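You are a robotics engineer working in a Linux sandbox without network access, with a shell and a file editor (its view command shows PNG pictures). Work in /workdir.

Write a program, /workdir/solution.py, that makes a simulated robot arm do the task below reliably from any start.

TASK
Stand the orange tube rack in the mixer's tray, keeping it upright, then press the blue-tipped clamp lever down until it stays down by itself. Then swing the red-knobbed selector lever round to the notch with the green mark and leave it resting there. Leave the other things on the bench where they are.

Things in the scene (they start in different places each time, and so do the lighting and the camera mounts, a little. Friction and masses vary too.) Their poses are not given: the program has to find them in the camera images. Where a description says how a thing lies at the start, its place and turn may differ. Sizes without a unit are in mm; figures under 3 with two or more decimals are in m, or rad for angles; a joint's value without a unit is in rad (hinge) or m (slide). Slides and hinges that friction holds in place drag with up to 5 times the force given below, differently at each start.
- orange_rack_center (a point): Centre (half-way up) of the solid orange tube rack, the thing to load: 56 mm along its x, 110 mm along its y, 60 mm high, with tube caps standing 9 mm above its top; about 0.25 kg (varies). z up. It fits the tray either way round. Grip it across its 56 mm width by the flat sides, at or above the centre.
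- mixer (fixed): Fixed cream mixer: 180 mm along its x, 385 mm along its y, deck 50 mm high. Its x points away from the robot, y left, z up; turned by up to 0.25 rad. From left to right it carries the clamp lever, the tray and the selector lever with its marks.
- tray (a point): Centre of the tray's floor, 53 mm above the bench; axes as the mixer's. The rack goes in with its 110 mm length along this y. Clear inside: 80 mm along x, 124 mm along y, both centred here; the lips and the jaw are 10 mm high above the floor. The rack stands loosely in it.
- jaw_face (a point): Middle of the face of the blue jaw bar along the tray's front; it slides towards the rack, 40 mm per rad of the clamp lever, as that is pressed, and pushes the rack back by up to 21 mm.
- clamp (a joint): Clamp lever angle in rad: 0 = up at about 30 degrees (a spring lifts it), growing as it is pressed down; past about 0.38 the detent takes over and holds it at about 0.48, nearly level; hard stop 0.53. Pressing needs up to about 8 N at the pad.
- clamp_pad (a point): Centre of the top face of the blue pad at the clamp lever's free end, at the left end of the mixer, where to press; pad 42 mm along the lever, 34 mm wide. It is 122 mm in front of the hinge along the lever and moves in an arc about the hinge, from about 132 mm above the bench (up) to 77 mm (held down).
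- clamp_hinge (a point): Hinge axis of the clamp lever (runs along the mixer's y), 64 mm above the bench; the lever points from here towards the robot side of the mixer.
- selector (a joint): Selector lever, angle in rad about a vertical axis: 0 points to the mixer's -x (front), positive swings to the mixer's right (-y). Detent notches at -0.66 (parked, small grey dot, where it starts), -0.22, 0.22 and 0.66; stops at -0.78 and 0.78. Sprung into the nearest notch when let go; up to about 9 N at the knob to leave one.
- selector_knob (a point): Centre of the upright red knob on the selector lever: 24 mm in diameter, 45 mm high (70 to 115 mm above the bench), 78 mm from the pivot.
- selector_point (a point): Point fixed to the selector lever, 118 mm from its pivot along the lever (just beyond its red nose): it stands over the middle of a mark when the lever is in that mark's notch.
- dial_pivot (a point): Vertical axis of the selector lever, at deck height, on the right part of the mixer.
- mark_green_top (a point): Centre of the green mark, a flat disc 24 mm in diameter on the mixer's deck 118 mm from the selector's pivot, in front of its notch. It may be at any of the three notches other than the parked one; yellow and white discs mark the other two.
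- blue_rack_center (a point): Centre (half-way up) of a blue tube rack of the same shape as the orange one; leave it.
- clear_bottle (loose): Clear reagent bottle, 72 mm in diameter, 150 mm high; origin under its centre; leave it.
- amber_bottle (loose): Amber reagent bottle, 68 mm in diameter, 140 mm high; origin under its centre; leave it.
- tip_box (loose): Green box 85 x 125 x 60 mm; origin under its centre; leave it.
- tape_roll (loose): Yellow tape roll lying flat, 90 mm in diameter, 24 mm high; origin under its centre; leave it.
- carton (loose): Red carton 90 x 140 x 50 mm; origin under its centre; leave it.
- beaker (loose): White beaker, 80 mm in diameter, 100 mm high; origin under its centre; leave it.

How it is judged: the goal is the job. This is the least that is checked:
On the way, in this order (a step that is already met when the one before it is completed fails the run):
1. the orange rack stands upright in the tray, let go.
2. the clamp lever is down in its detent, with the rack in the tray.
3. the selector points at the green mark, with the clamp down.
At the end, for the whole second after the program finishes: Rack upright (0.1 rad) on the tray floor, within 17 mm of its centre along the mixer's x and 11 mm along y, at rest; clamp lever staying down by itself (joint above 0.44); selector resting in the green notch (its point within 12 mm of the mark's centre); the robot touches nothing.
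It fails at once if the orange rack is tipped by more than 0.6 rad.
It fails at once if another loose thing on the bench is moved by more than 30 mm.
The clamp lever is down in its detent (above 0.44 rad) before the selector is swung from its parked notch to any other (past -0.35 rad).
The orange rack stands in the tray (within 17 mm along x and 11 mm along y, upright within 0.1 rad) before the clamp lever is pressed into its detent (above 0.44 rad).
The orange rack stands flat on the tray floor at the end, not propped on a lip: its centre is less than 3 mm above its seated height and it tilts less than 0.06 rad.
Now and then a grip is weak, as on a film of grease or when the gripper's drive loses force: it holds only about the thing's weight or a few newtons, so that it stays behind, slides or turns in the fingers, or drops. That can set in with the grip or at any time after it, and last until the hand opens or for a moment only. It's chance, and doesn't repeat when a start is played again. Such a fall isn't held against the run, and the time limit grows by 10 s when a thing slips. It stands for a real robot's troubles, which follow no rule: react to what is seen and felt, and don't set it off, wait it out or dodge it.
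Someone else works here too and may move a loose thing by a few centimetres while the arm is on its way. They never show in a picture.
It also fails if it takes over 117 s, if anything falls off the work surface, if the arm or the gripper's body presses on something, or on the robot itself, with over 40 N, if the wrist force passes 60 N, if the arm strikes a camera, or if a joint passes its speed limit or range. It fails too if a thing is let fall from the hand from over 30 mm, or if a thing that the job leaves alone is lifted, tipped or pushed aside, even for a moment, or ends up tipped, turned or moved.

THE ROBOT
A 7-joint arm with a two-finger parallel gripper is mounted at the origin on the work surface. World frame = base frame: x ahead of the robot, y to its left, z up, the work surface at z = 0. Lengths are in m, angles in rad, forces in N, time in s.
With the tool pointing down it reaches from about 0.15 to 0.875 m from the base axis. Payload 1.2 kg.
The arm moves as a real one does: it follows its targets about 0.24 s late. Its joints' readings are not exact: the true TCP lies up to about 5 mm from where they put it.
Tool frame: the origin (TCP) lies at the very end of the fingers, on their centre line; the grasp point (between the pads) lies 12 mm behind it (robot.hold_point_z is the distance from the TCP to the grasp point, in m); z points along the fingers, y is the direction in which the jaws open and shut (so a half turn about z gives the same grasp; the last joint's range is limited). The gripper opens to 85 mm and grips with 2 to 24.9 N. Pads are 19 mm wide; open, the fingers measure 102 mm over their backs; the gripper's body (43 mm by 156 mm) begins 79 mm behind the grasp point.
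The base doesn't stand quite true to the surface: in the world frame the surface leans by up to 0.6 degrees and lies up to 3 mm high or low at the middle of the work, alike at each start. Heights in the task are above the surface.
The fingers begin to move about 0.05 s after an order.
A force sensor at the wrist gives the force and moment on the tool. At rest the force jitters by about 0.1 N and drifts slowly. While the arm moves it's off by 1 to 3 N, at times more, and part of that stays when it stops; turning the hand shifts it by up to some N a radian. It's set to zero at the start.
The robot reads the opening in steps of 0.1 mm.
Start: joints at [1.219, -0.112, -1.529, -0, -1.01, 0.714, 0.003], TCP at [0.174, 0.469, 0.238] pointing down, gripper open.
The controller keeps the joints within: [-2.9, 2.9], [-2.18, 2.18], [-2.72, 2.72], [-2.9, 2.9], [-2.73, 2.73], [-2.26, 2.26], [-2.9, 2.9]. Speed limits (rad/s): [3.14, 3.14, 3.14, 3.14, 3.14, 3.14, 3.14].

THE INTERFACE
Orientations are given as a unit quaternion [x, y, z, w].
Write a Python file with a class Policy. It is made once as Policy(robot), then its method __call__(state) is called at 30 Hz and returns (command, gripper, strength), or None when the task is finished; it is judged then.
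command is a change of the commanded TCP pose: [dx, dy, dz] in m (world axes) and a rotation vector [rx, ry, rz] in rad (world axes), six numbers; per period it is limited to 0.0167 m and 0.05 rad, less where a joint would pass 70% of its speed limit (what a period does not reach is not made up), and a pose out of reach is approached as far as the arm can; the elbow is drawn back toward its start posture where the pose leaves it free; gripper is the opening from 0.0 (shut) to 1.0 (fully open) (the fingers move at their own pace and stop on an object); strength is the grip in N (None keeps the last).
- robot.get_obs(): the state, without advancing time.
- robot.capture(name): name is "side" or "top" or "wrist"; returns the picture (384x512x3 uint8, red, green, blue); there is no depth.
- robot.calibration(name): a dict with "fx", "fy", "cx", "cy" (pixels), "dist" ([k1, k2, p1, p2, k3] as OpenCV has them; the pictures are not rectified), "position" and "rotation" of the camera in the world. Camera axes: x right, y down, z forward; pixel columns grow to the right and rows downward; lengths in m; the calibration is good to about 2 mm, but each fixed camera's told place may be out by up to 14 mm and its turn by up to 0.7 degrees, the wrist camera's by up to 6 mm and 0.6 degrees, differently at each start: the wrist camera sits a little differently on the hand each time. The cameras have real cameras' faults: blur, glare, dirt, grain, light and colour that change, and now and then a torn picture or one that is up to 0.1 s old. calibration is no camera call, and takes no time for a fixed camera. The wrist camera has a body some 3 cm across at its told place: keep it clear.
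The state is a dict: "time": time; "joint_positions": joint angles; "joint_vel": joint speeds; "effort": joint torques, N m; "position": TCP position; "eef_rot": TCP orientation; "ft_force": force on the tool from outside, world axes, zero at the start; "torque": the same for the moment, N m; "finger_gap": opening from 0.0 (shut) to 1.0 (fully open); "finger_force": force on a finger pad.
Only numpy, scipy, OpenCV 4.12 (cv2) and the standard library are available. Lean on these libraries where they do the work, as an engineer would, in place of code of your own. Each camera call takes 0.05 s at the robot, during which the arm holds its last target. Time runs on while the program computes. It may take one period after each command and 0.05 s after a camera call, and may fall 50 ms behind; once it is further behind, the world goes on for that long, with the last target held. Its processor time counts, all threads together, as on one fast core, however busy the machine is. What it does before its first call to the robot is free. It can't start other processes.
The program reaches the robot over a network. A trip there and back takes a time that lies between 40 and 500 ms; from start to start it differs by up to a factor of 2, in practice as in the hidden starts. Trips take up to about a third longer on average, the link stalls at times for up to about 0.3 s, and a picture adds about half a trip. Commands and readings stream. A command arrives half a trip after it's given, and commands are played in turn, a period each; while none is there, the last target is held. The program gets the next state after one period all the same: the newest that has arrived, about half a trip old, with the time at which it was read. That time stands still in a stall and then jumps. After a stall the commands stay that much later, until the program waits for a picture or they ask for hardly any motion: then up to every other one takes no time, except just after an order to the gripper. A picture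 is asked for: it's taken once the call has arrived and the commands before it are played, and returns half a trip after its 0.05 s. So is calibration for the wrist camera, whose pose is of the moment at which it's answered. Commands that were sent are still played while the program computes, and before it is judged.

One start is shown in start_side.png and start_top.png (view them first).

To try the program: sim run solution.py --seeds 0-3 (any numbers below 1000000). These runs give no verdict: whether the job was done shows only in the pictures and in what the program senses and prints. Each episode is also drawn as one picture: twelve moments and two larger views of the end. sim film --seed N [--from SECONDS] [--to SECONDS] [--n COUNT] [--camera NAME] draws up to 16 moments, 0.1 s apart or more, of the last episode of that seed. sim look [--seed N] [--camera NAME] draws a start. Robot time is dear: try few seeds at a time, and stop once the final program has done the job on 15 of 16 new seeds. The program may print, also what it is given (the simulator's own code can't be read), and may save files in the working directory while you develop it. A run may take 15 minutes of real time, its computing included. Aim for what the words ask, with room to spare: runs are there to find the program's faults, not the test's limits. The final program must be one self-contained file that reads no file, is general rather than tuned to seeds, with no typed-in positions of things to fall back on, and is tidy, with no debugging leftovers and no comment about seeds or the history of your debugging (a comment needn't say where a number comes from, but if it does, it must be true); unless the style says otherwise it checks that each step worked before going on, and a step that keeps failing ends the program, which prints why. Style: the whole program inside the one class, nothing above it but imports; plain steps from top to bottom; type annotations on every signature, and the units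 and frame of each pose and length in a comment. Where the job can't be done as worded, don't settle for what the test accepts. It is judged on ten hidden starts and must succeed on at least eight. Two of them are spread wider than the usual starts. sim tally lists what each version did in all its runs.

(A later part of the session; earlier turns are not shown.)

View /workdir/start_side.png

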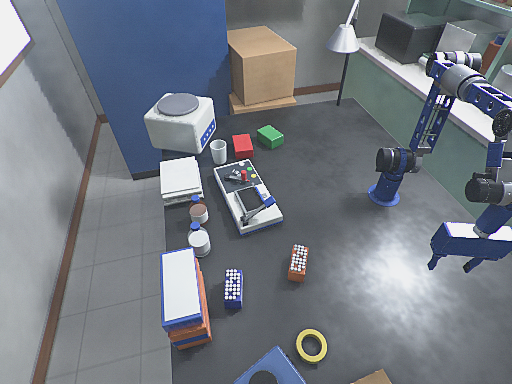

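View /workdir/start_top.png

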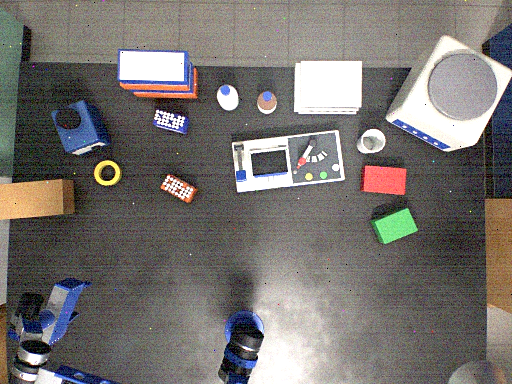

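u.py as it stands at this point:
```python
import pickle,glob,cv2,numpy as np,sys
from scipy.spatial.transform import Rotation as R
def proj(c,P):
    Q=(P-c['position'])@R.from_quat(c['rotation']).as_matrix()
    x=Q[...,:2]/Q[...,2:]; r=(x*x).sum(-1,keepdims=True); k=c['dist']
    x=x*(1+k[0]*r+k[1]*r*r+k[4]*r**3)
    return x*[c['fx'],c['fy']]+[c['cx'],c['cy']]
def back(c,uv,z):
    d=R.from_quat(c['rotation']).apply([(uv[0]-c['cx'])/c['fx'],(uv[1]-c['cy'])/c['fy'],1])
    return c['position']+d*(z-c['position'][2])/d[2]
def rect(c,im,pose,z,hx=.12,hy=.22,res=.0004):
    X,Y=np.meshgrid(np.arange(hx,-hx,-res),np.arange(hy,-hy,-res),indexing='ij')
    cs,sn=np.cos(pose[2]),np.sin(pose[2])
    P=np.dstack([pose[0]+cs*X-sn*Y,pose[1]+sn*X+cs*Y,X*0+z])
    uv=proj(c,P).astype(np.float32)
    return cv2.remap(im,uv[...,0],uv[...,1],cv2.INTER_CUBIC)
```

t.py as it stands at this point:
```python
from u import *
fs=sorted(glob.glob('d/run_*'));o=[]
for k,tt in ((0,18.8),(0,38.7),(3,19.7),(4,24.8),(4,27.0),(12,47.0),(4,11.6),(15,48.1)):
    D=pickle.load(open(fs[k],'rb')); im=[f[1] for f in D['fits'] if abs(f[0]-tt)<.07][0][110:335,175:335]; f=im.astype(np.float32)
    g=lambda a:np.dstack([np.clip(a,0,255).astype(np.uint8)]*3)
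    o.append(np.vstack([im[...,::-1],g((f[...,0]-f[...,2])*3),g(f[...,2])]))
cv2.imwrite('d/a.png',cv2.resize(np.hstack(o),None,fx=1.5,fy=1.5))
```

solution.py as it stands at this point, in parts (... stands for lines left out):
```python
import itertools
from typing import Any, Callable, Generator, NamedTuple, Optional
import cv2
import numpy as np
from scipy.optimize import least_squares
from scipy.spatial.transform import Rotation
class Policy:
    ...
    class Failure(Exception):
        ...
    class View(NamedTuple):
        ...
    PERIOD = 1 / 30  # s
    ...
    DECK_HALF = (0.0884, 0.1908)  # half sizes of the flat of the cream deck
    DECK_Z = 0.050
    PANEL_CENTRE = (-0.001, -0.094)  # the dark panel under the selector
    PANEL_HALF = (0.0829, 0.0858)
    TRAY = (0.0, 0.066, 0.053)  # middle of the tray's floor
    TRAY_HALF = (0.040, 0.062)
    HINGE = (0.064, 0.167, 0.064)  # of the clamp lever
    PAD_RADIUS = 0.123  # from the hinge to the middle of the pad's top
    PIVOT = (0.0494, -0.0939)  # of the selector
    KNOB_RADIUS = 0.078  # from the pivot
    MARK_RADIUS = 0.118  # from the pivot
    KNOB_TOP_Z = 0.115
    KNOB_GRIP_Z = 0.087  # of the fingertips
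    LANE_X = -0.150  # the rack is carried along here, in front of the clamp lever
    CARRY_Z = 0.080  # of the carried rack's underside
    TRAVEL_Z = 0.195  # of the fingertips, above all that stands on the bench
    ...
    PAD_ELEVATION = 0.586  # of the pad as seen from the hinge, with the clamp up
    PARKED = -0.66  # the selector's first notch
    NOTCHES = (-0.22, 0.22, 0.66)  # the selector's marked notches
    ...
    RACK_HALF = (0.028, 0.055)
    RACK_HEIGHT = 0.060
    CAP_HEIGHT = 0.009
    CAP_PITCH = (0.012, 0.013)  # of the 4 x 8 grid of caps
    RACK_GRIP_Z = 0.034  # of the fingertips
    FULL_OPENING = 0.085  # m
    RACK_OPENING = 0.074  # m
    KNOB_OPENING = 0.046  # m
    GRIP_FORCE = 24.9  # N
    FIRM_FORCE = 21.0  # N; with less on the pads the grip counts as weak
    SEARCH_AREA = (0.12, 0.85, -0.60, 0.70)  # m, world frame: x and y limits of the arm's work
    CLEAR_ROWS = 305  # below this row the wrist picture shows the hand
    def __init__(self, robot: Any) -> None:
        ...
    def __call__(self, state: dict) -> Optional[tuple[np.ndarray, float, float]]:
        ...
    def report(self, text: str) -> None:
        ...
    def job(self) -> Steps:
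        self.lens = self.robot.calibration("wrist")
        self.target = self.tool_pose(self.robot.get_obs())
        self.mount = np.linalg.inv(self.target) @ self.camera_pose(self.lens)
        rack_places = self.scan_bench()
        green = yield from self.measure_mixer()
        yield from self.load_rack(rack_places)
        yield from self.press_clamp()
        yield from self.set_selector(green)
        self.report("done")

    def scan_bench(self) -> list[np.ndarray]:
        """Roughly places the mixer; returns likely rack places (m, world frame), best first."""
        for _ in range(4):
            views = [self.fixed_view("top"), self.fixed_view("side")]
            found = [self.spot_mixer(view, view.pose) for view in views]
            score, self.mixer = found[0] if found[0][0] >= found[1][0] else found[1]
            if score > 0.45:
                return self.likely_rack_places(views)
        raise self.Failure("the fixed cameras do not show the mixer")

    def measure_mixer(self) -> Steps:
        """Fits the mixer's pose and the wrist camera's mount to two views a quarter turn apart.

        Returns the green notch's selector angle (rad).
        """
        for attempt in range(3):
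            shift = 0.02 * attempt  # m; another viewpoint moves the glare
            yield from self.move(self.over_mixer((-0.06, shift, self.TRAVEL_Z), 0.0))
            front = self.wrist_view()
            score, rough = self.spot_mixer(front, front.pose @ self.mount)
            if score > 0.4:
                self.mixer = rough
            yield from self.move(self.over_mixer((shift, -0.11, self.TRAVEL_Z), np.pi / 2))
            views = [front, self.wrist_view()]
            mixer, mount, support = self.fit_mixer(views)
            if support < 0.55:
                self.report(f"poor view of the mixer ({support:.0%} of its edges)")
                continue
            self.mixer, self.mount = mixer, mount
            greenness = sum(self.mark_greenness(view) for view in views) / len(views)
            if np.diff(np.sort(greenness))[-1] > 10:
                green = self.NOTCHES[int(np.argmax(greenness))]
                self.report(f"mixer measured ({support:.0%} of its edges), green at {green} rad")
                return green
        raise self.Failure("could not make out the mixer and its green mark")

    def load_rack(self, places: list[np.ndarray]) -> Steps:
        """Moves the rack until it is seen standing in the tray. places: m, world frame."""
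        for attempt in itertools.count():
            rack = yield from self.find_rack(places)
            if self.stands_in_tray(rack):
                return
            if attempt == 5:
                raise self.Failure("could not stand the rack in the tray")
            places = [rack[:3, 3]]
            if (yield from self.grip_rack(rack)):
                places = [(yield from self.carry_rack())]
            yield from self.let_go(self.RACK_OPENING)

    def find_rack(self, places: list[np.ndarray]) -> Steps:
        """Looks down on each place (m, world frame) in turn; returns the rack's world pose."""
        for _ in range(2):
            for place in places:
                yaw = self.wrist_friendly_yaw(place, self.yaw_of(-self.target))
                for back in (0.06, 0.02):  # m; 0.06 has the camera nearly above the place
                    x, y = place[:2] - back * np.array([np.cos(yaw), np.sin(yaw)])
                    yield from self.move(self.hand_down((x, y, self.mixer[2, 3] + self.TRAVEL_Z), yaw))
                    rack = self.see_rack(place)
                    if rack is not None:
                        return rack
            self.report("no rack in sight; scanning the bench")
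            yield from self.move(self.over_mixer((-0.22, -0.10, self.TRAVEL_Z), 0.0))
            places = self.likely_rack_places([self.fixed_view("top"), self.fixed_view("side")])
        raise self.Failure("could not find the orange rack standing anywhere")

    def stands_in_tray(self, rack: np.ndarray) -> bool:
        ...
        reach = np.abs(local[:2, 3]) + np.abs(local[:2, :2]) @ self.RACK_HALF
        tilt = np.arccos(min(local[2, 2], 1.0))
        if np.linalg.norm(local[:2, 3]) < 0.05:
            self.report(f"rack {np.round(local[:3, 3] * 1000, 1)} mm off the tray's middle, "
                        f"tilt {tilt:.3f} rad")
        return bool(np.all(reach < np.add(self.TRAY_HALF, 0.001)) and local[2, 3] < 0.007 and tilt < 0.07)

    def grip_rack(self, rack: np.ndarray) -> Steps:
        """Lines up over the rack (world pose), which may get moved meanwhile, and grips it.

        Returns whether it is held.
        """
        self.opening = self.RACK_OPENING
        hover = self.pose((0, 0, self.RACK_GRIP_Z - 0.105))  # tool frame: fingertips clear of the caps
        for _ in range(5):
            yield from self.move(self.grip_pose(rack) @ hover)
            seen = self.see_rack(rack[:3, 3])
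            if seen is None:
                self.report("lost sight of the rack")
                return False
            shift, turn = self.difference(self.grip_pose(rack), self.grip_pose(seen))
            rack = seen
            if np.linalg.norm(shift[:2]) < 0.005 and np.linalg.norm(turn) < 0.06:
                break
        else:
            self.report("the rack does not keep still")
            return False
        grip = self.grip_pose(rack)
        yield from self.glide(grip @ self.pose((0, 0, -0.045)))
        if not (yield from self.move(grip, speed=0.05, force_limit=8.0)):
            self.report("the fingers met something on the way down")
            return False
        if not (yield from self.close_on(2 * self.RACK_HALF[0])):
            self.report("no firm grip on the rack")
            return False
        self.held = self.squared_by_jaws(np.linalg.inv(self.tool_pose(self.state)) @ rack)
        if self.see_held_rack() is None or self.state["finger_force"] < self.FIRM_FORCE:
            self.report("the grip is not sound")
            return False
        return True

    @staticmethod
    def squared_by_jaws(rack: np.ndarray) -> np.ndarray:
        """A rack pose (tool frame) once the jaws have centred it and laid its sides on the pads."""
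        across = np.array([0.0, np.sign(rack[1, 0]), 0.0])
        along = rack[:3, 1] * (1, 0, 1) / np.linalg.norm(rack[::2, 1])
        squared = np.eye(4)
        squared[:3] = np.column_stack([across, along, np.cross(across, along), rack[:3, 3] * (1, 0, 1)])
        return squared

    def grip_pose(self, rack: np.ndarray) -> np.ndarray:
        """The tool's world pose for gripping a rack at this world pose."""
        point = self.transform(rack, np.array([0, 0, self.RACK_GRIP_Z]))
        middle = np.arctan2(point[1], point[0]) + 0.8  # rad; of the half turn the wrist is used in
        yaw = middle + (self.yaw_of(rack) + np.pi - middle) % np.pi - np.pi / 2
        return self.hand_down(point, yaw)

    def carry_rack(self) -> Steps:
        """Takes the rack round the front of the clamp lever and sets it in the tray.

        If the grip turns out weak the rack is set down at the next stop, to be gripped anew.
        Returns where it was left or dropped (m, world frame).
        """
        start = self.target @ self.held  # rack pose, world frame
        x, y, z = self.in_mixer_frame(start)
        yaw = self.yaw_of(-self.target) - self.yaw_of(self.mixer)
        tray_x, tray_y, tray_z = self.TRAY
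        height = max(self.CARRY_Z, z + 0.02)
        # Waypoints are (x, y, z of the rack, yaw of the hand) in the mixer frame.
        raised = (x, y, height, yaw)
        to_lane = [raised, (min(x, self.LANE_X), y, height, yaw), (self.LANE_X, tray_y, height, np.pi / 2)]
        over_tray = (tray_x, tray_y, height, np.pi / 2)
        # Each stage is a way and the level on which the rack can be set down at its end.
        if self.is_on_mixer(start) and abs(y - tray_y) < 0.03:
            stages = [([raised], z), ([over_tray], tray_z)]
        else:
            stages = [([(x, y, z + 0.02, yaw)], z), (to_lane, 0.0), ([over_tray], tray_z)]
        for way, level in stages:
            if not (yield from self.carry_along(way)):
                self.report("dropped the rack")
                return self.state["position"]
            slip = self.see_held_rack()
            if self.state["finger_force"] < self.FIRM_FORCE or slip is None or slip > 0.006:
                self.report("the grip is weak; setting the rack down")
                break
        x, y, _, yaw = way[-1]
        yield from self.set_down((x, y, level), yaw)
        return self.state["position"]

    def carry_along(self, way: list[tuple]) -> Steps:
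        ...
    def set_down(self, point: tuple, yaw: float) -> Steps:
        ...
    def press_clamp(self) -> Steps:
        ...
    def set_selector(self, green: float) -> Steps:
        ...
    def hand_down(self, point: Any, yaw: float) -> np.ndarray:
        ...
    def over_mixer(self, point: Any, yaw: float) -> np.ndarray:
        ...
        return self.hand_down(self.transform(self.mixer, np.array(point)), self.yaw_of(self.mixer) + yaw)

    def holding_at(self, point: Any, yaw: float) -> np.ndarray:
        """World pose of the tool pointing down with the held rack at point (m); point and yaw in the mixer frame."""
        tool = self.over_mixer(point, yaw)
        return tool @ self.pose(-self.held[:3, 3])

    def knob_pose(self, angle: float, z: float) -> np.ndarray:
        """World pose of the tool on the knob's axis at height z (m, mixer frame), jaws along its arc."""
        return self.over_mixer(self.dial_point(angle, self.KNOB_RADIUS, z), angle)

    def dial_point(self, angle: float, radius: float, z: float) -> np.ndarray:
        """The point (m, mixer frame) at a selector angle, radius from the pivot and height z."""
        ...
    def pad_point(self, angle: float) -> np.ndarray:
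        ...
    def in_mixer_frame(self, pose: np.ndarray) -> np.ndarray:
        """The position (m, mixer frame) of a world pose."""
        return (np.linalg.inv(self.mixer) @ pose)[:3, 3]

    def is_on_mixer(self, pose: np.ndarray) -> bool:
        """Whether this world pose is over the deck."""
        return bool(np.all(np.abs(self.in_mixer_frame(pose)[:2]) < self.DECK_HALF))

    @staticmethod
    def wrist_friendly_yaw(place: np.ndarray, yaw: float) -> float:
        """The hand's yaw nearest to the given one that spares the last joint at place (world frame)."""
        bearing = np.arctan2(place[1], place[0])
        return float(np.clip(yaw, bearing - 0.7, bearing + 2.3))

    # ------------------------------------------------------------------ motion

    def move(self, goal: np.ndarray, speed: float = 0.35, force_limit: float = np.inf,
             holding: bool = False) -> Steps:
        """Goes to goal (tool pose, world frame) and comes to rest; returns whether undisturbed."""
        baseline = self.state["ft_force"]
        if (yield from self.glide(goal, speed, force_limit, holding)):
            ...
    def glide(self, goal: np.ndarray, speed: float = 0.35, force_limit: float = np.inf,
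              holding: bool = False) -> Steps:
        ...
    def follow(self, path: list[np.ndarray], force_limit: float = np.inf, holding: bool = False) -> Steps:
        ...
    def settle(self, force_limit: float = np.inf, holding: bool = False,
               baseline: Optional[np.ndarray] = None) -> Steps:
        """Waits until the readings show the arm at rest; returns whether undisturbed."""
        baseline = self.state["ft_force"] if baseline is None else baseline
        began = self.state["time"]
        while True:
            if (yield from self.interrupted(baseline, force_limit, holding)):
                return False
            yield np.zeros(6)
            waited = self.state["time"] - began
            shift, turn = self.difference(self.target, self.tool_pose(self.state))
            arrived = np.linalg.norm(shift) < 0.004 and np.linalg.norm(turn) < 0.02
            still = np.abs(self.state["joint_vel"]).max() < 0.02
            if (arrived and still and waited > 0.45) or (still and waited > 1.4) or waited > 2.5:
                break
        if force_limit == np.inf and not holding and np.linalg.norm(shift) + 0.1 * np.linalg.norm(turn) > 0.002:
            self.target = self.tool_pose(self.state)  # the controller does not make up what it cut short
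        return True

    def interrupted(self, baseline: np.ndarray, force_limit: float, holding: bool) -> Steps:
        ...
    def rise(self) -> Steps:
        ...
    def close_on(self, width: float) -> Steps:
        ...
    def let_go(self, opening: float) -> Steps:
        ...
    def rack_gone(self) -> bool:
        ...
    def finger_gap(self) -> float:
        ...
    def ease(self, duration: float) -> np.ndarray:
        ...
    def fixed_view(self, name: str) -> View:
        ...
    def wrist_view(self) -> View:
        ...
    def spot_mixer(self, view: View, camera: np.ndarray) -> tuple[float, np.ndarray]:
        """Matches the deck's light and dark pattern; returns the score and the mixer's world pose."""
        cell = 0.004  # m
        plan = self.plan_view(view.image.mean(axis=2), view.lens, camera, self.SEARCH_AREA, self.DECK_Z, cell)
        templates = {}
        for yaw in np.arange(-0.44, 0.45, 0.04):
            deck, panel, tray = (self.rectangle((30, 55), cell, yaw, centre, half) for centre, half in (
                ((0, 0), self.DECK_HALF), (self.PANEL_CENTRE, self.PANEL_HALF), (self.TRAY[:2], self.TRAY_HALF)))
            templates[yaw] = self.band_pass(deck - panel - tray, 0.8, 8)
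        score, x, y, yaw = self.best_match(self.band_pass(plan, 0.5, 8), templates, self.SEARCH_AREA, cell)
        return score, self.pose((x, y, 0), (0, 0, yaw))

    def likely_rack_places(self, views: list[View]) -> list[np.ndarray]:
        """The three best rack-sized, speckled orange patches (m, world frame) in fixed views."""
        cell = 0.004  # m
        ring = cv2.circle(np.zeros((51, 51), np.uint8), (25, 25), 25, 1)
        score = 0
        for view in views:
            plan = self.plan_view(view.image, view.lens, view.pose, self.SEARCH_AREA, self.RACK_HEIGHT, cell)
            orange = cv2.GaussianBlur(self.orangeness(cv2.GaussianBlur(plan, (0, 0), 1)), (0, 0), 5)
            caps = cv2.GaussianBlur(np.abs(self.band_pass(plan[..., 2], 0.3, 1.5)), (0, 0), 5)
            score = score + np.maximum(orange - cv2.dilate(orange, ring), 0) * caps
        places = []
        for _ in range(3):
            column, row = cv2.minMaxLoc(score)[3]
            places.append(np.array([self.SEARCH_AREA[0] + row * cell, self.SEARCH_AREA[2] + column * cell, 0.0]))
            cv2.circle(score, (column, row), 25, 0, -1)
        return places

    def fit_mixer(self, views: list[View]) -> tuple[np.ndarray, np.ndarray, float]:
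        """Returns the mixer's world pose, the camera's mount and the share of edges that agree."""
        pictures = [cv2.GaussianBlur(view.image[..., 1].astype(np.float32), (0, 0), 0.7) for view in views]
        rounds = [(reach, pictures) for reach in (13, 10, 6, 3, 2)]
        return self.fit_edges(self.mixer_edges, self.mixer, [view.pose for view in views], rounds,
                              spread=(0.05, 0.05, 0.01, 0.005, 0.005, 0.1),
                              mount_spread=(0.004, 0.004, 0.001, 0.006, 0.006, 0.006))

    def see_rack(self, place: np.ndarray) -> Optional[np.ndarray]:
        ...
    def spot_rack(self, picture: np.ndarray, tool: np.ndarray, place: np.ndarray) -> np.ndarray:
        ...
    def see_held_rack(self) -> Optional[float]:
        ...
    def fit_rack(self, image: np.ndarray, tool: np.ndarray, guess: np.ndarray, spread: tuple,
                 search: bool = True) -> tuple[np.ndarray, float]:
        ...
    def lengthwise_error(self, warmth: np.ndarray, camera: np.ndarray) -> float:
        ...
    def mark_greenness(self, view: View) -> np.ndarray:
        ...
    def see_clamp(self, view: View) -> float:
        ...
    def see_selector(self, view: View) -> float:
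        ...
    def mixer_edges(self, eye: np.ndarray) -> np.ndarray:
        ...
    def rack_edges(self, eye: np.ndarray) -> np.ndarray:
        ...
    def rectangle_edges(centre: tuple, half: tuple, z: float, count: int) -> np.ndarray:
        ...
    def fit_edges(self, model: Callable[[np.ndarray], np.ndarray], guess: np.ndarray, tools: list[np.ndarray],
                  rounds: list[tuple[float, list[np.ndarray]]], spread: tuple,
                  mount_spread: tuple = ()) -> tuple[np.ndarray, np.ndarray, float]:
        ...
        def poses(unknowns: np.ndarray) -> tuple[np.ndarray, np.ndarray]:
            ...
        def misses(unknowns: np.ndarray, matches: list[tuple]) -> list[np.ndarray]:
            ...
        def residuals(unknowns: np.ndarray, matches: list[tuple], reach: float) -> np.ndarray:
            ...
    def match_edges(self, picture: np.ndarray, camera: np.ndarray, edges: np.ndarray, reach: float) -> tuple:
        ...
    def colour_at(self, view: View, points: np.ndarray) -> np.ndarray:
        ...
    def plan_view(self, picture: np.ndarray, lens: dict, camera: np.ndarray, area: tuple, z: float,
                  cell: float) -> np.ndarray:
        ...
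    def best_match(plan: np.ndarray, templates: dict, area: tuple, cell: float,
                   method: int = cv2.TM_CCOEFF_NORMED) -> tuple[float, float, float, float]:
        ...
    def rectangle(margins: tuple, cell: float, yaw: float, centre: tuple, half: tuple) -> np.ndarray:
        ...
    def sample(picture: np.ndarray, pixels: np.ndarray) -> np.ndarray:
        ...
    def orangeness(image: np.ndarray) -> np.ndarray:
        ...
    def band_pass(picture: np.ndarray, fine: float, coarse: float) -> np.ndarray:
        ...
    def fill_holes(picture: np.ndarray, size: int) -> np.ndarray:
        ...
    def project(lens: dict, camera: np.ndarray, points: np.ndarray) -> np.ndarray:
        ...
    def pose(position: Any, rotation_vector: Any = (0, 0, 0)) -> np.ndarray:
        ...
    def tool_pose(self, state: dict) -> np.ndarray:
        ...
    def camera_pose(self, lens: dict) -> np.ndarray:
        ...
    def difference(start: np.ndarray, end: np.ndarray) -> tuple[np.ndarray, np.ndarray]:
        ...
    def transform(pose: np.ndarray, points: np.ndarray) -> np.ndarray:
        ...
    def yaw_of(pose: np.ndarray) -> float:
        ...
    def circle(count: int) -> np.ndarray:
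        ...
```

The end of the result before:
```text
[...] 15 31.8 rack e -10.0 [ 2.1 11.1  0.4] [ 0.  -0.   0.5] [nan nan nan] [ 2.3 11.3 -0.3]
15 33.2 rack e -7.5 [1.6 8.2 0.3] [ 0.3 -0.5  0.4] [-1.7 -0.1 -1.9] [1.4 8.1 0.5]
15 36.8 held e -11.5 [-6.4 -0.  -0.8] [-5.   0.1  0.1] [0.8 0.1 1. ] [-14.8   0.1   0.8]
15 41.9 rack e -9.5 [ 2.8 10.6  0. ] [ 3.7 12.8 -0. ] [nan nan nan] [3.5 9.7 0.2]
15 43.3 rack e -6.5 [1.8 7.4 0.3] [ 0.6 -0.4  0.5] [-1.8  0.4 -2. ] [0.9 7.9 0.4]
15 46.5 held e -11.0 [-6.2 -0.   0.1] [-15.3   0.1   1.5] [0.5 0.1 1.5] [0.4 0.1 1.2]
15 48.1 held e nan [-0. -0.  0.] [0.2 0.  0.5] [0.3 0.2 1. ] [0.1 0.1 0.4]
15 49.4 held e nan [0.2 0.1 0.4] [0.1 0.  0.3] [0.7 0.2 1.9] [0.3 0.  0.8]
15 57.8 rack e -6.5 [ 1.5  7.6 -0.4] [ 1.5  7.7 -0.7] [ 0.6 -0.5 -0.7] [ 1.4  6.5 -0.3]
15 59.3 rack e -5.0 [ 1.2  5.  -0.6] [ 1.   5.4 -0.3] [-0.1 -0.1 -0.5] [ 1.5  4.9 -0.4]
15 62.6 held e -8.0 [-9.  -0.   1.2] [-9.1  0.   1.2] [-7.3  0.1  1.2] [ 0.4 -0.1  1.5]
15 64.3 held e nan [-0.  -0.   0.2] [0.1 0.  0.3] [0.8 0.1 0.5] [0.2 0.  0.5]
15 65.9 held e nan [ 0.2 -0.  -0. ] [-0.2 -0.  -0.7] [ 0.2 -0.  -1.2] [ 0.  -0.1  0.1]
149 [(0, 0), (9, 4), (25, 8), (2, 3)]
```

```bash
cd /workdir; cat > t.py <<'E'
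from u import *
from solution import Policy
np.set_printoptions(suppress=True,linewidth=200,precision=1)
for k,f in enumerate(sorted(glob.glob('d/run_*'))):
    D=pickle.load(open(f,'rb')); p=Policy(None);p.lens=D['lens'];p.mount=D['mount'];p.mixer=D['mixer']
    ts=[t for t,m in D['msgs'] if m.startswith('rack [')]
    for t,im,tool,g,sp,r in D['fits']:
        if t in ts:
            o=[]
            for tl in (.02,.05):
                q,s=p.fit_rack(im,tool,g,(.03,.03,.002 if tl<.03 else .004,tl,tl,.3)); L=np.linalg.inv(p.mixer@p.pose(p.TRAY))@q; o+=[L[:3,3]*1e3,L[:2,2]*1e3,round(s,2)]
            print(k,round(t),*o)
E
python3 t.py
```

View /workdir/pics/film_22_15.png

```text
0 47 [-0.4  2.1  1.3] [-12.3  -8.1] 0.94 [-0.1  2.1  1.8] [-17.6  -8.7] 0.94
1 30 [-1.7 -0.4 -1.8] [6.1 3.4] 0.99 [-3.1 -1.  -3.5] [31.2 14.9] 0.98
2 31 [-1.5 -0.6 -1.9] [ 0.9 -1.8] 0.92 [-1.  -1.1 -2.6] [-7.9  7.6] 0.92
3 32 [-1.6  0.6 -0.5] [  4.1 -31.3] 0.98 [-2.2  1.3  0.3] [ 13.4 -46.5] 0.98
4 33 [ 0.5  0.8 -1.1] [-20.2  -8.2] 1.0 [ 2.5  0.6 -1.6] [-56.8  -4.4] 1.0
5 29 [-1.2  1.3 -4.6] [ -8.1 -17.4] 0.96 [-0.8  0.9 -6.1] [-15.1 -11. ] 1.0
6 33 [ 1.1  0.2 -2.4] [-11.5 -15.5] 0.94 [ 2.7  0.1 -4.3] [-39.3 -13.7] 0.96
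7 34 [-0.9  0.7 -1.6] [ 7.5 -6.7] 0.97 [-2.6  0.6 -2.8] [38.8 -5.3] 0.99
8 33 [ 0.1 -1.1 -0.7] [-17.5 -19.3] 0.98 [2.2 4.2 8.8] [ -4.7 -14.4] 0.72
9 33 [-2.  -0.2 -2.8] [ 7.  -3.5] 0.99 [-2.5 -1.  -4.3] [14.8 10.9] 0.96
10 34 [1.3 0.7 0.6] [-12.7 -10.9] 0.96 [3.2 1.1 0.8] [-45.2 -16.2] 0.99
11 34 [-0.3  1.4 -2.2] [  4.1 -14. ] 0.98 [-0.3  1.4 -2.2] [  5.4 -12.6] 0.97
12 54 [-1.8  1.3 -1.2] [11.1  4.1] 0.98 [-4.9  1.6 -1.6] [66.3 -2.5] 0.98
13 42 [-1.3 -1.  -0.9] [22.1 -0.5] 0.97 [-3.1 -1.  -3.1] [54.2 -1.5] 0.97
14 28 [-0.3  2.6 -3.9] [-1.3 -4. ] 0.98 [-1.6  1.5 -6.4] [22.5 14.5] 0.99
15 30 [ 0.1 13.  -0.6] [  9.7 -48.6] 1.0 [-1.9 14.9  0.3] [ 44.8 -83.3] 0.98
15 40 [ 0.  12.9 -1.2] [ 11.3 -43.7] 0.99 [-2.  14.5 -0.6] [ 47.6 -74.4] 1.0
15 56 [20.8 11.7  5.7] [14.2  6.4] 0.97 [18.3 11.5  8.2] [58.1  6.7] 0.97
15 71 [ 1.3  7.6 -2.1] [  9.2 -47.5] 0.97 [-1.1  9.3 -2.1] [ 50.3 -78.1] 0.99
```

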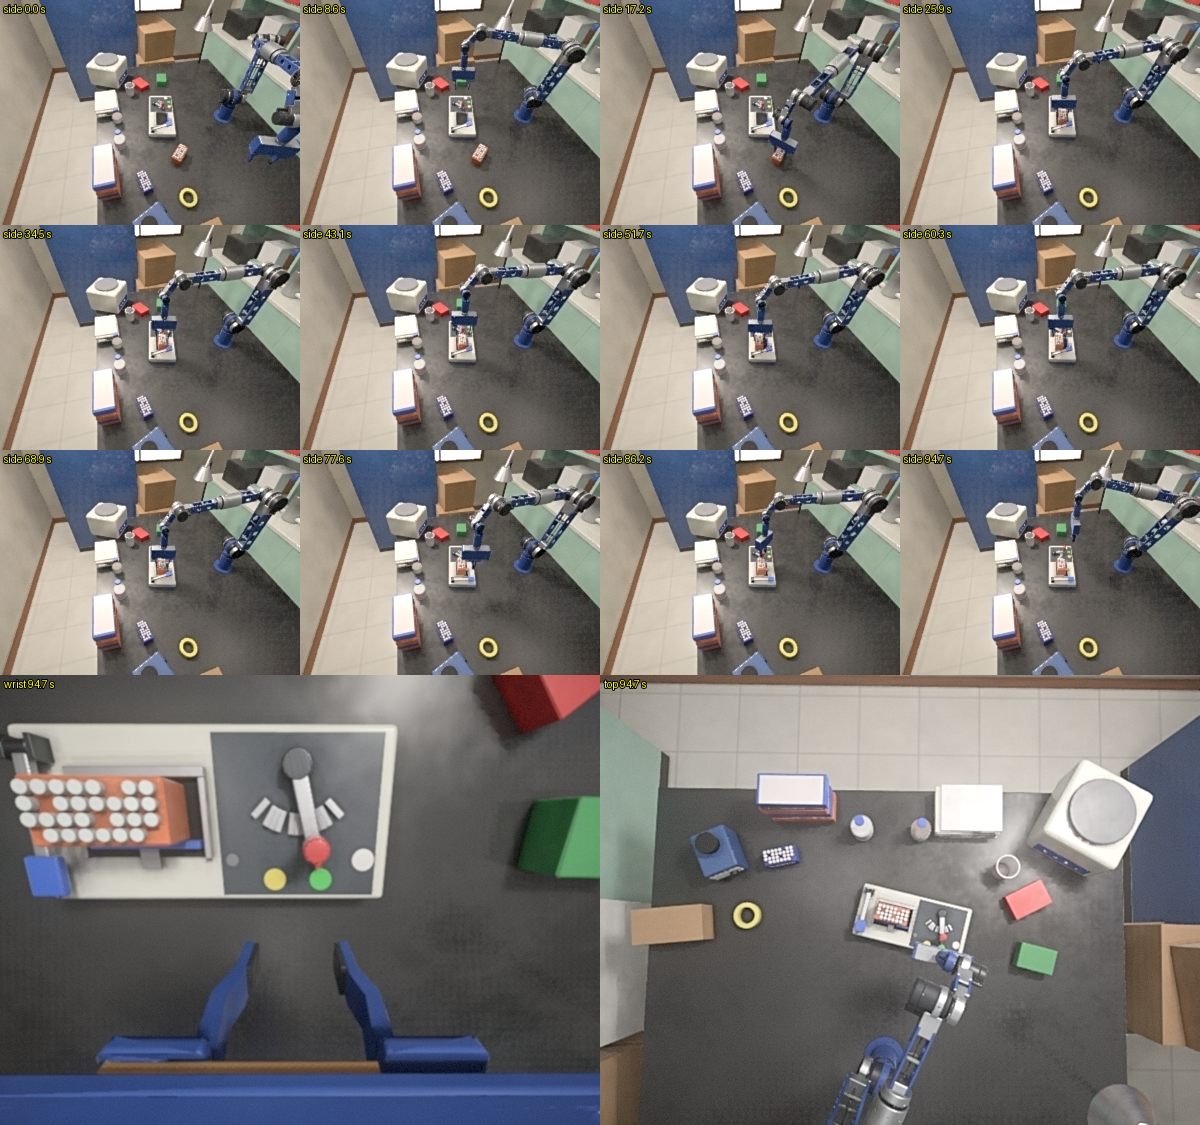

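```bash
cd /workdir; python3 - <<'E'
s=open('solution.py').read()
def cut(a,b,new):
    global s
    i=s.index(a); j=s.index(b,i); s=s[:i]+new+s[j:]
def rep(a,b):
    global s
    assert a in s,a
    s=s.replace(a,b)
rep("rack_places = self.scan_bench()","rack_place = self.scan_bench()");rep("self.load_rack(rack_places)","self.load_rack(rack_place)")
cut("    def scan_bench","    def measure_mixer",'''    def scan_bench(self) -> np.ndarray:
        """Roughly places the mixer with the fixed cameras; returns the rack's place (m, world frame)."""
        for _ in range(4):
            views = [self.fixed_view("top"), self.fixed_view("side")]
            top, side = (self.spot_mixer(view, view.pose) for view in views)
            score, self.mixer = top if top[0] >= side[0] else side
            if score > 0.45:
                return self.likely_rack_place(views)
        raise self.Failure("the fixed cameras do not show the mixer")

''')
cut("    def load_rack","    def grip_rack",'''    def load_rack(self, place: np.ndarray) -> Steps:
        """Moves the rack from near place (m, world frame) until it is seen standing in the tray."""
        for attempt in itertools.count():
            rack = yield from self.find_rack(place)
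            if self.stands_in_tray(rack):
                return
            if attempt == 6:
                raise self.Failure("could not stand the rack in the tray")
            place = rack[:3, 3]
            if (yield from self.grip_rack(rack)):
                place = yield from self.carry_rack()
            yield from self.let_go(self.RACK_OPENING)

    def find_rack(self, place: np.ndarray) -> Steps:
        """Looks down on place (m, world frame), or failing that further; returns the rack's world pose."""
        for attempt in range(3):
            if attempt > 0:
                self.report("no rack in sight; scanning the bench")
                yield from self.move(self.over_mixer((-0.20, -0.10, self.TRAVEL_Z), 0.0))
                place = self.likely_rack_place([self.fixed_view("top"), self.fixed_view("side")])
            yaw = np.clip(self.hand_yaw(), *self.yaw_range(place))
            for back in (0.06, 0.0):  # m; the first has the camera nearly above the place
                x, y = place[:2] - back * np.array([np.cos(yaw), np.sin(yaw)])
                yield from self.move(self.hand_down((x, y, self.mixer[2, 3] + self.TRAVEL_Z), yaw))
                rack = self.see_rack(place)
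                if rack is not None:
                    return rack
        raise self.Failure("could not find the orange rack standing anywhere")

    def stands_in_tray(self, rack: np.ndarray) -> bool:
        """Whether a rack at this world pose is upright on the tray's floor, well clear of the lips."""
        local = np.linalg.inv(self.mixer @ self.pose(self.TRAY)) @ rack  # relative to the floor's middle
        clearance = self.TRAY_HALF - np.abs(local[:2, 3]) - np.abs(local[:2, :2]) @ self.RACK_HALF  # m
        tilt = np.arccos(min(local[2, 2], 1.0))
        if self.is_on_mixer(rack):
            self.report(f"rack {np.round(local[:3, 3] * 1000, 1)} mm off the tray's middle, tilt {tilt:.3f} rad")
        # Seen from above, a rack that leans from a lip seems to stand a few mm further in than it does.
        return bool(np.all(clearance > (0.004, 0.002)) and local[2, 3] < 0.007 and tilt < 0.06)

''')
cut("    def grip_pose","    def carry_rack","")
rep('''    def knob_pose(''','''    def grip_pose(self, rack: np.ndarray) -> np.ndarray:
        """World pose of the tool for gripping a rack at this world pose."""
        point = self.transform(rack, np.array([0, 0, self.RACK_GRIP_Z]))
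        lowest, _ = self.yaw_range(point)
        return self.hand_down(point, lowest + (self.yaw_of(rack) + np.pi / 2 - lowest) % np.pi)

    def knob_pose(''')
cut("    @staticmethod\n    def wrist_friendly_yaw","    # ------------------------------------------------------------------ motion",'''    def hand_yaw(self) -> float:
        """The hand's commanded yaw, world frame."""
        return float(np.arctan2(-self.target[1, 0], -self.target[0, 0]))

    @staticmethod
    def yaw_range(place: np.ndarray) -> tuple[float, float]:
        """The half turn of hand yaws used at place (m, world frame); it keeps the last joint off its limits."""
        lowest = float(np.arctan2(place[1], place[0])) - 0.8
        return lowest, lowest + np.pi

''')
rep("self.yaw_of(-self.target)","self.hand_yaw()")
cut("    def likely_rack_places","        cell = 0.004",'''    def likely_rack_place(self, views: list[View]) -> np.ndarray:
        """The place (m, world frame) of the best rack-sized, speckled orange patch in fixed views."""
''')
cut("        places = []","    def fit_mixer",'''        column, row = cv2.minMaxLoc(score)[3]
        return np.array([self.SEARCH_AREA[0] + row * cell, self.SEARCH_AREA[2] + column * cell, 0.0])

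''')
rep('''        if force_limit == np.inf and not holding and np.linalg.norm(shift) + 0.1 * np.linalg.norm(turn) > 0.002:
''','''        error = np.linalg.norm(shift) + 0.1 * np.linalg.norm(turn)  # m, a hand's length from the fingertips
        if force_limit == np.inf and error > (0.005 if holding else 0.002):
''')
rep('''            shift, turn = self.difference(self.grip_pose(rack), self.grip_pose(seen))
            rack = seen
            if np.linalg.norm(shift[:2]) < 0.005 and np.linalg.norm(turn) < 0.06:
''','''            shift, _ = self.difference(rack, seen)
            turn = np.sin(self.yaw_of(seen) - self.yaw_of(rack))
            rack = seen
            if np.linalg.norm(shift[:2]) < 0.005 and abs(turn) < 0.06:
''')
rep('''        """World pose of the tool for gripping a rack at this world pose."""
        point = self.transform(rack, np.array([0, 0, self.RACK_GRIP_Z]))
        lowest, _ = self.yaw_range(point)
        return self.hand_down(point, lowest + (self.yaw_of(rack) + np.pi / 2 - lowest) % np.pi)
''','''        """World pose of the tool for gripping a rack at this world pose, with the least turn of the hand."""
        point = self.transform(rack, np.array([0, 0, self.RACK_GRIP_Z]))
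        lowest, highest = self.yaw_range(point)
        yaw = lowest + (self.yaw_of(rack) + np.pi / 2 - lowest) % np.pi
        for other in (yaw - np.pi, yaw + np.pi):  # near the range's ends either way round will do
            if lowest - 0.15 < other < highest + 0.15 and abs(other - self.hand_yaw()) < abs(yaw - self.hand_yaw()):
                yaw = other
        return self.hand_down(point, yaw)
''')
rep('''        return float(np.arctan2(-self.target[1, 0], -self.target[0, 0]))
''','''        return float((self.yaw_of(self.target) + np.pi + 2) % (2 * np.pi) - 2)
''') if False else None
rep('''        """The hand's commanded yaw, world frame."""
        return float(np.arctan2(-self.target[1, 0], -self.target[0, 0]))
''','''        """The hand's commanded yaw, world frame, within half a turn of the middle of yaw_range."""
        middle = np.mean(self.yaw_range(self.target[:3, 3]))
        return float(middle + (self.yaw_of(self.target) - middle) % (2 * np.pi) - np.pi)
''')
open('solution.py','w').write(s)
E
sed -i 's/        places=.*//' tail.py; (cat solution.py tail.py; sed "s/@@/lip/" inj.py) > devi.py; sim run devi.py --seeds 15; awk 'length>118' solution.py; sed -n 1,345p solution.py
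```

```text
seed 15: ran (106.49 s, 1.9 s of it while the program computed)
  peaks (forces smoothed over 0.04 s; joint_speed as a share of its limit): {'wrist_N': 12.03, 'joint_speed': 0.46}
  printed:
      8.1 s  mixer measured (97% of its edges), green at 0.22 rad
     30.0 s  rack [-0.2 13.5 -0.7] mm off the tray's middle, tilt 0.050 rad
     44.9 s  rack [14.2 -3.9  4.1] mm off the tray's middle, tilt 0.027 rad
     51.0 s  no firm grip on the rack
     54.1 s  rack [11.9 -4.6  2.8] mm off the tray's middle, tilt 0.024 rad
     61.9 s  no firm grip on the rack
     64.8 s  rack [10.6 -4.7  3.8] mm off the tray's middle, tilt 0.028 rad
     71.0 s  no firm grip on the rack
     73.9 s  rack [ 8.4 -4.7  5.2] mm off the tray's middle, tilt 0.023 rad
     80.2 s  no firm grip on the rack
     83.1 s  rack [ 7.4 -4.6  4.1] mm off the tray's middle, tilt 0.019 rad
     92.1 s  clamp at 0.52 rad
     94.1 s  selector at -0.69 rad
    105.0 s  selector at 0.25 rad
    105.0 s  done
seed 15 drawn, picture: /workdir/pics/film_23_15.png
1 run
            patches.append(self.sample(warmth, self.project(self.lens, camera, points + shifts[:, None, None] * (0, 1, 0))))
        support = min(np.sum(np.abs(miss) < 1.2) / match[3] for miss, match in zip(misses(unknowns, matches), matches))
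import itertools
from typing import Any, Callable, Generator, NamedTuple, Optional

import cv2
import numpy as np
from scipy.optimize import least_squares
from scipy.spatial.transform import Rotation


class Policy:
    """Loads the orange rack into the mixer, presses the clamp and sets the selector.

    Units are m, rad, N and s unless noted. A pose is a 4x4 matrix. The frames:
      world  the robot's base frame.
      tool   origin at the fingertips, z along the fingers, y across the jaws.
      mixer  origin on the bench under its middle, x away from the robot, y left, z up.
      rack   origin in the middle of its underside, x across, y along, z up.
    The hand's yaw is the direction, about the vertical, of the side that carries the camera.

    Whatever takes robot time is a generator that yields one command per period.
    """

    Steps = Generator[np.ndarray, None, Any]

    class Failure(Exception):
        """A step that kept failing; ends the program."""

    class View(NamedTuple):
        image: np.ndarray  # rows x columns x RGB
        lens: dict  # the camera's calibration
        pose: np.ndarray  # world frame: a fixed camera's pose, or the tool's for the wrist camera

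    PERIOD = 1 / 30  # s

    # The mixer: m, mixer frame.
    DECK_HALF = (0.0884, 0.1908)  # half sizes of the flat of the cream deck
    DECK_Z = 0.050
    PANEL_CENTRE = (-0.001, -0.094)  # the dark panel under the selector
    PANEL_HALF = (0.0829, 0.0858)
    TRAY = (0.0, 0.066, 0.053)  # middle of the tray's floor
    TRAY_HALF = (0.040, 0.062)
    HINGE = (0.064, 0.167, 0.064)  # of the clamp lever
    PAD_RADIUS = 0.123  # from the hinge to the middle of the pad's top
    PIVOT = (0.0494, -0.0939)  # of the selector
    KNOB_RADIUS = 0.078  # from the pivot
    MARK_RADIUS = 0.118  # from the pivot
    KNOB_TOP_Z = 0.115
    KNOB_GRIP_Z = 0.087  # of the fingertips
    LANE_X = -0.150  # the rack is carried along here, in front of the clamp lever
    CARRY_Z = 0.080  # of the carried rack's underside
    TRAVEL_Z = 0.195  # of the fingertips, above all that stands on the bench
    # The levers: rad.
    PAD_ELEVATION = 0.586  # of the pad as seen from the hinge, with the clamp up
    PARKED = -0.66  # the selector's first notch
    NOTCHES = (-0.22, 0.22, 0.66)  # the selector's marked notches

    # The rack: m, rack frame.
    RACK_HALF = (0.028, 0.055)
    RACK_HEIGHT = 0.060
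    CAP_HEIGHT = 0.009
    CAP_PITCH = (0.012, 0.013)  # of the 4 x 8 grid of caps
    RACK_GRIP_Z = 0.034  # of the fingertips

    FULL_OPENING = 0.085  # m
    RACK_OPENING = 0.074  # m
    KNOB_OPENING = 0.046  # m
    GRIP_FORCE = 24.9  # N
    FIRM_FORCE = 21.0  # N; with less on the pads the grip counts as weak

    SEARCH_AREA = (0.12, 0.85, -0.60, 0.70)  # m, world frame: x and y limits of the arm's work
    CLEAR_ROWS = 305  # below this row the wrist picture shows the hand

    def __init__(self, robot: Any) -> None:
        self.robot = robot
        self.state: dict = {}
        self.opening = self.FULL_OPENING  # m, as commanded
        self.target = np.eye(4)  # commanded tool pose, world frame
        self.lens: dict = {}  # the wrist camera's calibration
        self.mount = np.eye(4)  # wrist camera pose, tool frame
        self.mixer = np.eye(4)  # mixer pose, world frame
        self.held = np.eye(4)  # pose of the gripped rack, tool frame
        self.steps = self.job()

    def __call__(self, state: dict) -> Optional[tuple[np.ndarray, float, float]]:
        self.state = state
        try:
            command = next(self.steps, None)
        except self.Failure as failure:
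            self.report(f"gave up: {failure}")
            return None
        if command is None:
            return None
        return command, self.opening / self.FULL_OPENING, self.GRIP_FORCE

    def report(self, text: str) -> None:
        print(f"{self.state['time']:5.1f} s  {text}")

    # ------------------------------------------------------------------ the job

    def job(self) -> Steps:
        self.lens = self.robot.calibration("wrist")
        self.target = self.tool_pose(self.robot.get_obs())
        self.mount = np.linalg.inv(self.target) @ self.camera_pose(self.lens)
        rack_place = self.scan_bench()
        green = yield from self.measure_mixer()
        yield from self.load_rack(rack_place)
        yield from self.press_clamp()
        yield from self.set_selector(green)
        self.report("done")

    def scan_bench(self) -> np.ndarray:
        """Roughly places the mixer with the fixed cameras; returns the rack's place (m, world frame)."""
        for _ in range(4):
            views = [self.fixed_view("top"), self.fixed_view("side")]
            top, side = (self.spot_mixer(view, view.pose) for view in views)
            score, self.mixer = top if top[0] >= side[0] else side
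            if score > 0.45:
                return self.likely_rack_place(views)
        raise self.Failure("the fixed cameras do not show the mixer")

    def measure_mixer(self) -> Steps:
        """Fits the mixer's pose and the wrist camera's mount to two views a quarter turn apart.

        Returns the green notch's selector angle (rad).
        """
        for attempt in range(3):
            shift = 0.02 * attempt  # m; another viewpoint moves the glare
            yield from self.move(self.over_mixer((-0.06, shift, self.TRAVEL_Z), 0.0))
            front = self.wrist_view()
            score, rough = self.spot_mixer(front, front.pose @ self.mount)
            if score > 0.4:
                self.mixer = rough
            yield from self.move(self.over_mixer((shift, -0.11, self.TRAVEL_Z), np.pi / 2))
            views = [front, self.wrist_view()]
            mixer, mount, support = self.fit_mixer(views)
            if support < 0.55:
                self.report(f"poor view of the mixer ({support:.0%} of its edges)")
                continue
            self.mixer, self.mount = mixer, mount
            greenness = sum(self.mark_greenness(view) for view in views) / len(views)
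            if np.diff(np.sort(greenness))[-1] > 10:
                green = self.NOTCHES[int(np.argmax(greenness))]
                self.report(f"mixer measured ({support:.0%} of its edges), green at {green} rad")
                return green
        raise self.Failure("could not make out the mixer and its green mark")

    def load_rack(self, place: np.ndarray) -> Steps:
        """Moves the rack from near place (m, world frame) until it is seen standing in the tray."""
        for attempt in itertools.count():
            rack = yield from self.find_rack(place)
            if self.stands_in_tray(rack):
                return
            if attempt == 6:
                raise self.Failure("could not stand the rack in the tray")
            place = rack[:3, 3]
            if (yield from self.grip_rack(rack)):
                place = yield from self.carry_rack()
            yield from self.let_go(self.RACK_OPENING)

    def find_rack(self, place: np.ndarray) -> Steps:
        """Looks down on place (m, world frame), or failing that further; returns the rack's world pose."""
        for attempt in range(3):
            if attempt > 0:
                self.report("no rack in sight; scanning the bench")
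                yield from self.move(self.over_mixer((-0.20, -0.10, self.TRAVEL_Z), 0.0))
                place = self.likely_rack_place([self.fixed_view("top"), self.fixed_view("side")])
            yaw = np.clip(self.hand_yaw(), *self.yaw_range(place))
            for back in (0.06, 0.0):  # m; the first has the camera nearly above the place
                x, y = place[:2] - back * np.array([np.cos(yaw), np.sin(yaw)])
                yield from self.move(self.hand_down((x, y, self.mixer[2, 3] + self.TRAVEL_Z), yaw))
                rack = self.see_rack(place)
                if rack is not None:
                    return rack
        raise self.Failure("could not find the orange rack standing anywhere")

    def stands_in_tray(self, rack: np.ndarray) -> bool:
        """Whether a rack at this world pose is upright on the tray's floor, well clear of the lips."""
        local = np.linalg.inv(self.mixer @ self.pose(self.TRAY)) @ rack  # relative to the floor's middle
        clearance = self.TRAY_HALF - np.abs(local[:2, 3]) - np.abs(local[:2, :2]) @ self.RACK_HALF  # m
        tilt = np.arccos(min(local[2, 2], 1.0))
        if self.is_on_mixer(rack):
            self.report(f"rack {np.round(local[:3, 3] * 1000, 1)} mm off the tray's middle, tilt {tilt:.3f} rad")
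        # Seen from above, a rack that leans from a lip seems to stand a few mm further in than it does.
        return bool(np.all(clearance > (0.004, 0.002)) and local[2, 3] < 0.007 and tilt < 0.06)

    def grip_rack(self, rack: np.ndarray) -> Steps:
        """Lines up over the rack (world pose), which may get moved meanwhile, and grips it.

        Returns whether it is held.
        """
        self.opening = self.RACK_OPENING
        hover = self.pose((0, 0, self.RACK_GRIP_Z - 0.105))  # tool frame: fingertips clear of the caps
        for _ in range(5):
            yield from self.move(self.grip_pose(rack) @ hover)
            seen = self.see_rack(rack[:3, 3])
            if seen is None:
                self.report("lost sight of the rack")
                return False
            shift, _ = self.difference(rack, seen)
            turn = np.sin(self.yaw_of(seen) - self.yaw_of(rack))
            rack = seen
            if np.linalg.norm(shift[:2]) < 0.005 and abs(turn) < 0.06:
                break
        else:
            self.report("the rack does not keep still")
            return False
        grip = self.grip_pose(rack)
        yield from self.glide(grip @ self.pose((0, 0, -0.045)))
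        if not (yield from self.move(grip, speed=0.05, force_limit=8.0)):
            self.report("the fingers met something on the way down")
            return False
        if not (yield from self.close_on(2 * self.RACK_HALF[0])):
            self.report("no firm grip on the rack")
            return False
        self.held = self.squared_by_jaws(np.linalg.inv(self.tool_pose(self.state)) @ rack)
        if self.see_held_rack() is None or self.state["finger_force"] < self.FIRM_FORCE:
            self.report("the grip is not sound")
            return False
        return True

    @staticmethod
    def squared_by_jaws(rack: np.ndarray) -> np.ndarray:
        """A rack pose (tool frame) once the jaws have centred it and laid its sides on the pads."""
        across = np.array([0.0, np.sign(rack[1, 0]), 0.0])
        along = rack[:3, 1] * (1, 0, 1) / np.linalg.norm(rack[::2, 1])
        squared = np.eye(4)
        squared[:3] = np.column_stack([across, along, np.cross(across, along), rack[:3, 3] * (1, 0, 1)])
        return squared

    def carry_rack(self) -> Steps:
        """Takes the rack round the front of the clamp lever and sets it in the tray.

        If the grip turns out weak the rack is set down at the next stop, to be gripped anew.
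        Returns where it was left or dropped (m, world frame).
        """
        start = self.target @ self.held  # rack pose, world frame
        x, y, z = self.in_mixer_frame(start)
        yaw = self.hand_yaw() - self.yaw_of(self.mixer)
        tray_x, tray_y, tray_z = self.TRAY
        height = max(self.CARRY_Z, z + 0.02)
        # Waypoints are (x, y, z of the rack, yaw of the hand) in the mixer frame.
        raised = (x, y, height, yaw)
        to_lane = [raised, (min(x, self.LANE_X), y, height, yaw), (self.LANE_X, tray_y, height, np.pi / 2)]
        over_tray = (tray_x, tray_y, height, np.pi / 2)
        # Each stage is a way and the level on which the rack can be set down at its end.
        if self.is_on_mixer(start) and abs(y - tray_y) < 0.03:
            stages = [([raised], z), ([over_tray], tray_z)]
        else:
            stages = [([(x, y, z + 0.02, yaw)], z), (to_lane, 0.0), ([over_tray], tray_z)]
        for way, level in stages:
            if not (yield from self.carry_along(way)):
                self.report("dropped the rack")
                return self.state["position"]
            slip = self.see_held_rack()
            if self.state["finger_force"] < self.FIRM_FORCE or slip is None or slip > 0.006:
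                self.report("the grip is weak; setting the rack down")
                break
        x, y, _, yaw = way[-1]
        yield from self.set_down((x, y, level), yaw)
        return self.state["position"]

    def carry_along(self, way: list[tuple]) -> Steps:
        """Moves through waypoints as carry_rack gives them; returns whether the rack is still held."""
        for *point, yaw in way:
            if not (yield from self.glide(self.holding_at(point, yaw), 0.28, force_limit=30.0, holding=True)):
                if self.rack_gone():
                    return False
                raise self.Failure("the carried rack ran into something")
        return (yield from self.settle(holding=True))

    def set_down(self, point: tuple, yaw: float) -> Steps:
        """Lowers the held rack until it stands at point (m); point and the hand's yaw in the mixer frame."""
        x, y, z = point
        near = min(z + 0.015, self.in_mixer_frame(self.target @ self.held)[2])
        if (yield from self.move(self.holding_at((x, y, near), yaw), 0.1, 6.0, holding=True)):
            yield from self.move(self.holding_at((x, y, z - 0.002), yaw), 0.025, 6.0, holding=True)

    def press_clamp(self) -> Steps:
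        """Follows the pad's arc with shut fingers, a little further at each try."""
        self.opening = 0.0
        for depth in (0.46, 0.50, 0.53):  # rad, clamp angle
            x, y, _ = self.pad_point(-0.1)
            yield from self.glide(self.over_mixer((x, y, self.TRAVEL_Z), np.pi / 2))
            yield from self.move(self.over_mixer(self.pad_point(-0.1), np.pi / 2))
            arc = [self.over_mixer(self.pad_point(angle), np.pi / 2)
                   for angle in -0.1 + (depth + 0.1) * self.ease(2.6)]
            if (yield from self.follow(arc, force_limit=22.0)):
                yield from self.settle(force_limit=22.0)
            yield from self.rise()
            yield from self.move(self.over_mixer((-0.08, 0.07, self.TRAVEL_Z), 0.0))
            for _ in range(2):
                angle = self.see_clamp(self.wrist_view())
                self.report(f"clamp at {angle:.2f} rad")
                if angle > 0.44:
                    return
        raise self.Failure("the clamp lever does not stay down")

    def set_selector(self, green: float) -> Steps:
        """Takes the knob and swings it along its arc to the selector angle green (rad)."""
        for attempt in itertools.count():
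            yield from self.move(self.over_mixer((-0.08, self.PIVOT[1], self.TRAVEL_Z), 0.0))
            angle = self.see_selector(self.wrist_view())
            self.report(f"selector at {angle:.2f} rad")
            if abs(angle - green) < 0.07:
                return
            if attempt == 3:
                raise self.Failure("the selector does not rest at the green mark")
            for notch in (self.PARKED, *self.NOTCHES):
                if abs(angle - notch) < 0.07:
                    angle = notch
            self.opening = self.KNOB_OPENING
            yield from self.move(self.knob_pose(angle, self.KNOB_TOP_Z + 0.035))
            if ((yield from self.move(self.knob_pose(angle, self.KNOB_GRIP_Z), speed=0.06, force_limit=8.0))
                    and (yield from self.close_on(0.024))):
                arc = [self.knob_pose(step, self.KNOB_GRIP_Z)
                       for step in angle + (green - angle) * self.ease(0.8 + 1.8 * abs(green - angle))]
                yield from self.follow(arc, force_limit=30.0)
                yield from self.settle(force_limit=30.0)
            yield from self.let_go(self.KNOB_OPENING)

    # ------------------------------------------------------------------ places

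    def hand_down(self, point: Any, yaw: float) -> np.ndarray:
        """World pose of the tool pointing down at point (m, world frame)."""
        return self.pose(point, (0, 0, yaw)) @ np.diag([-1.0, 1.0, -1.0, 1.0])

    def over_mixer(self, point: Any, yaw: float) -> np.ndarray:
        """World pose of the tool pointing down; point (m) and yaw are in the mixer frame."""
        return self.hand_down(self.transform(self.mixer, np.array(point)), self.yaw_of(self.mixer) + yaw)

    def holding_at(self, point: Any, yaw: float) -> np.ndarray:
        """World pose of the tool pointing down with the held rack at point (m); point and yaw in the mixer frame."""
        tool = self.over_mixer(point, yaw)
        return tool @ self.pose(-self.held[:3, 3])

    def grip_pose(self, rack: np.ndarray) -> np.ndarray:
        """World pose of the tool for gripping a rack at this world pose, with the least turn of the hand."""
        point = self.transform(rack, np.array([0, 0, self.RACK_GRIP_Z]))
        lowest, highest = self.yaw_range(point)
        yaw = lowest + (self.yaw_of(rack) + np.pi / 2 - lowest) % np.pi
        for other in (yaw - np.pi, yaw + np.pi):  # near the range's ends either way round will do
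            if lowest - 0.15 < other < highest + 0.15 and abs(other - self.hand_yaw()) < abs(yaw - self.hand_yaw()):
                yaw = other
        return self.hand_down(point, yaw)
```

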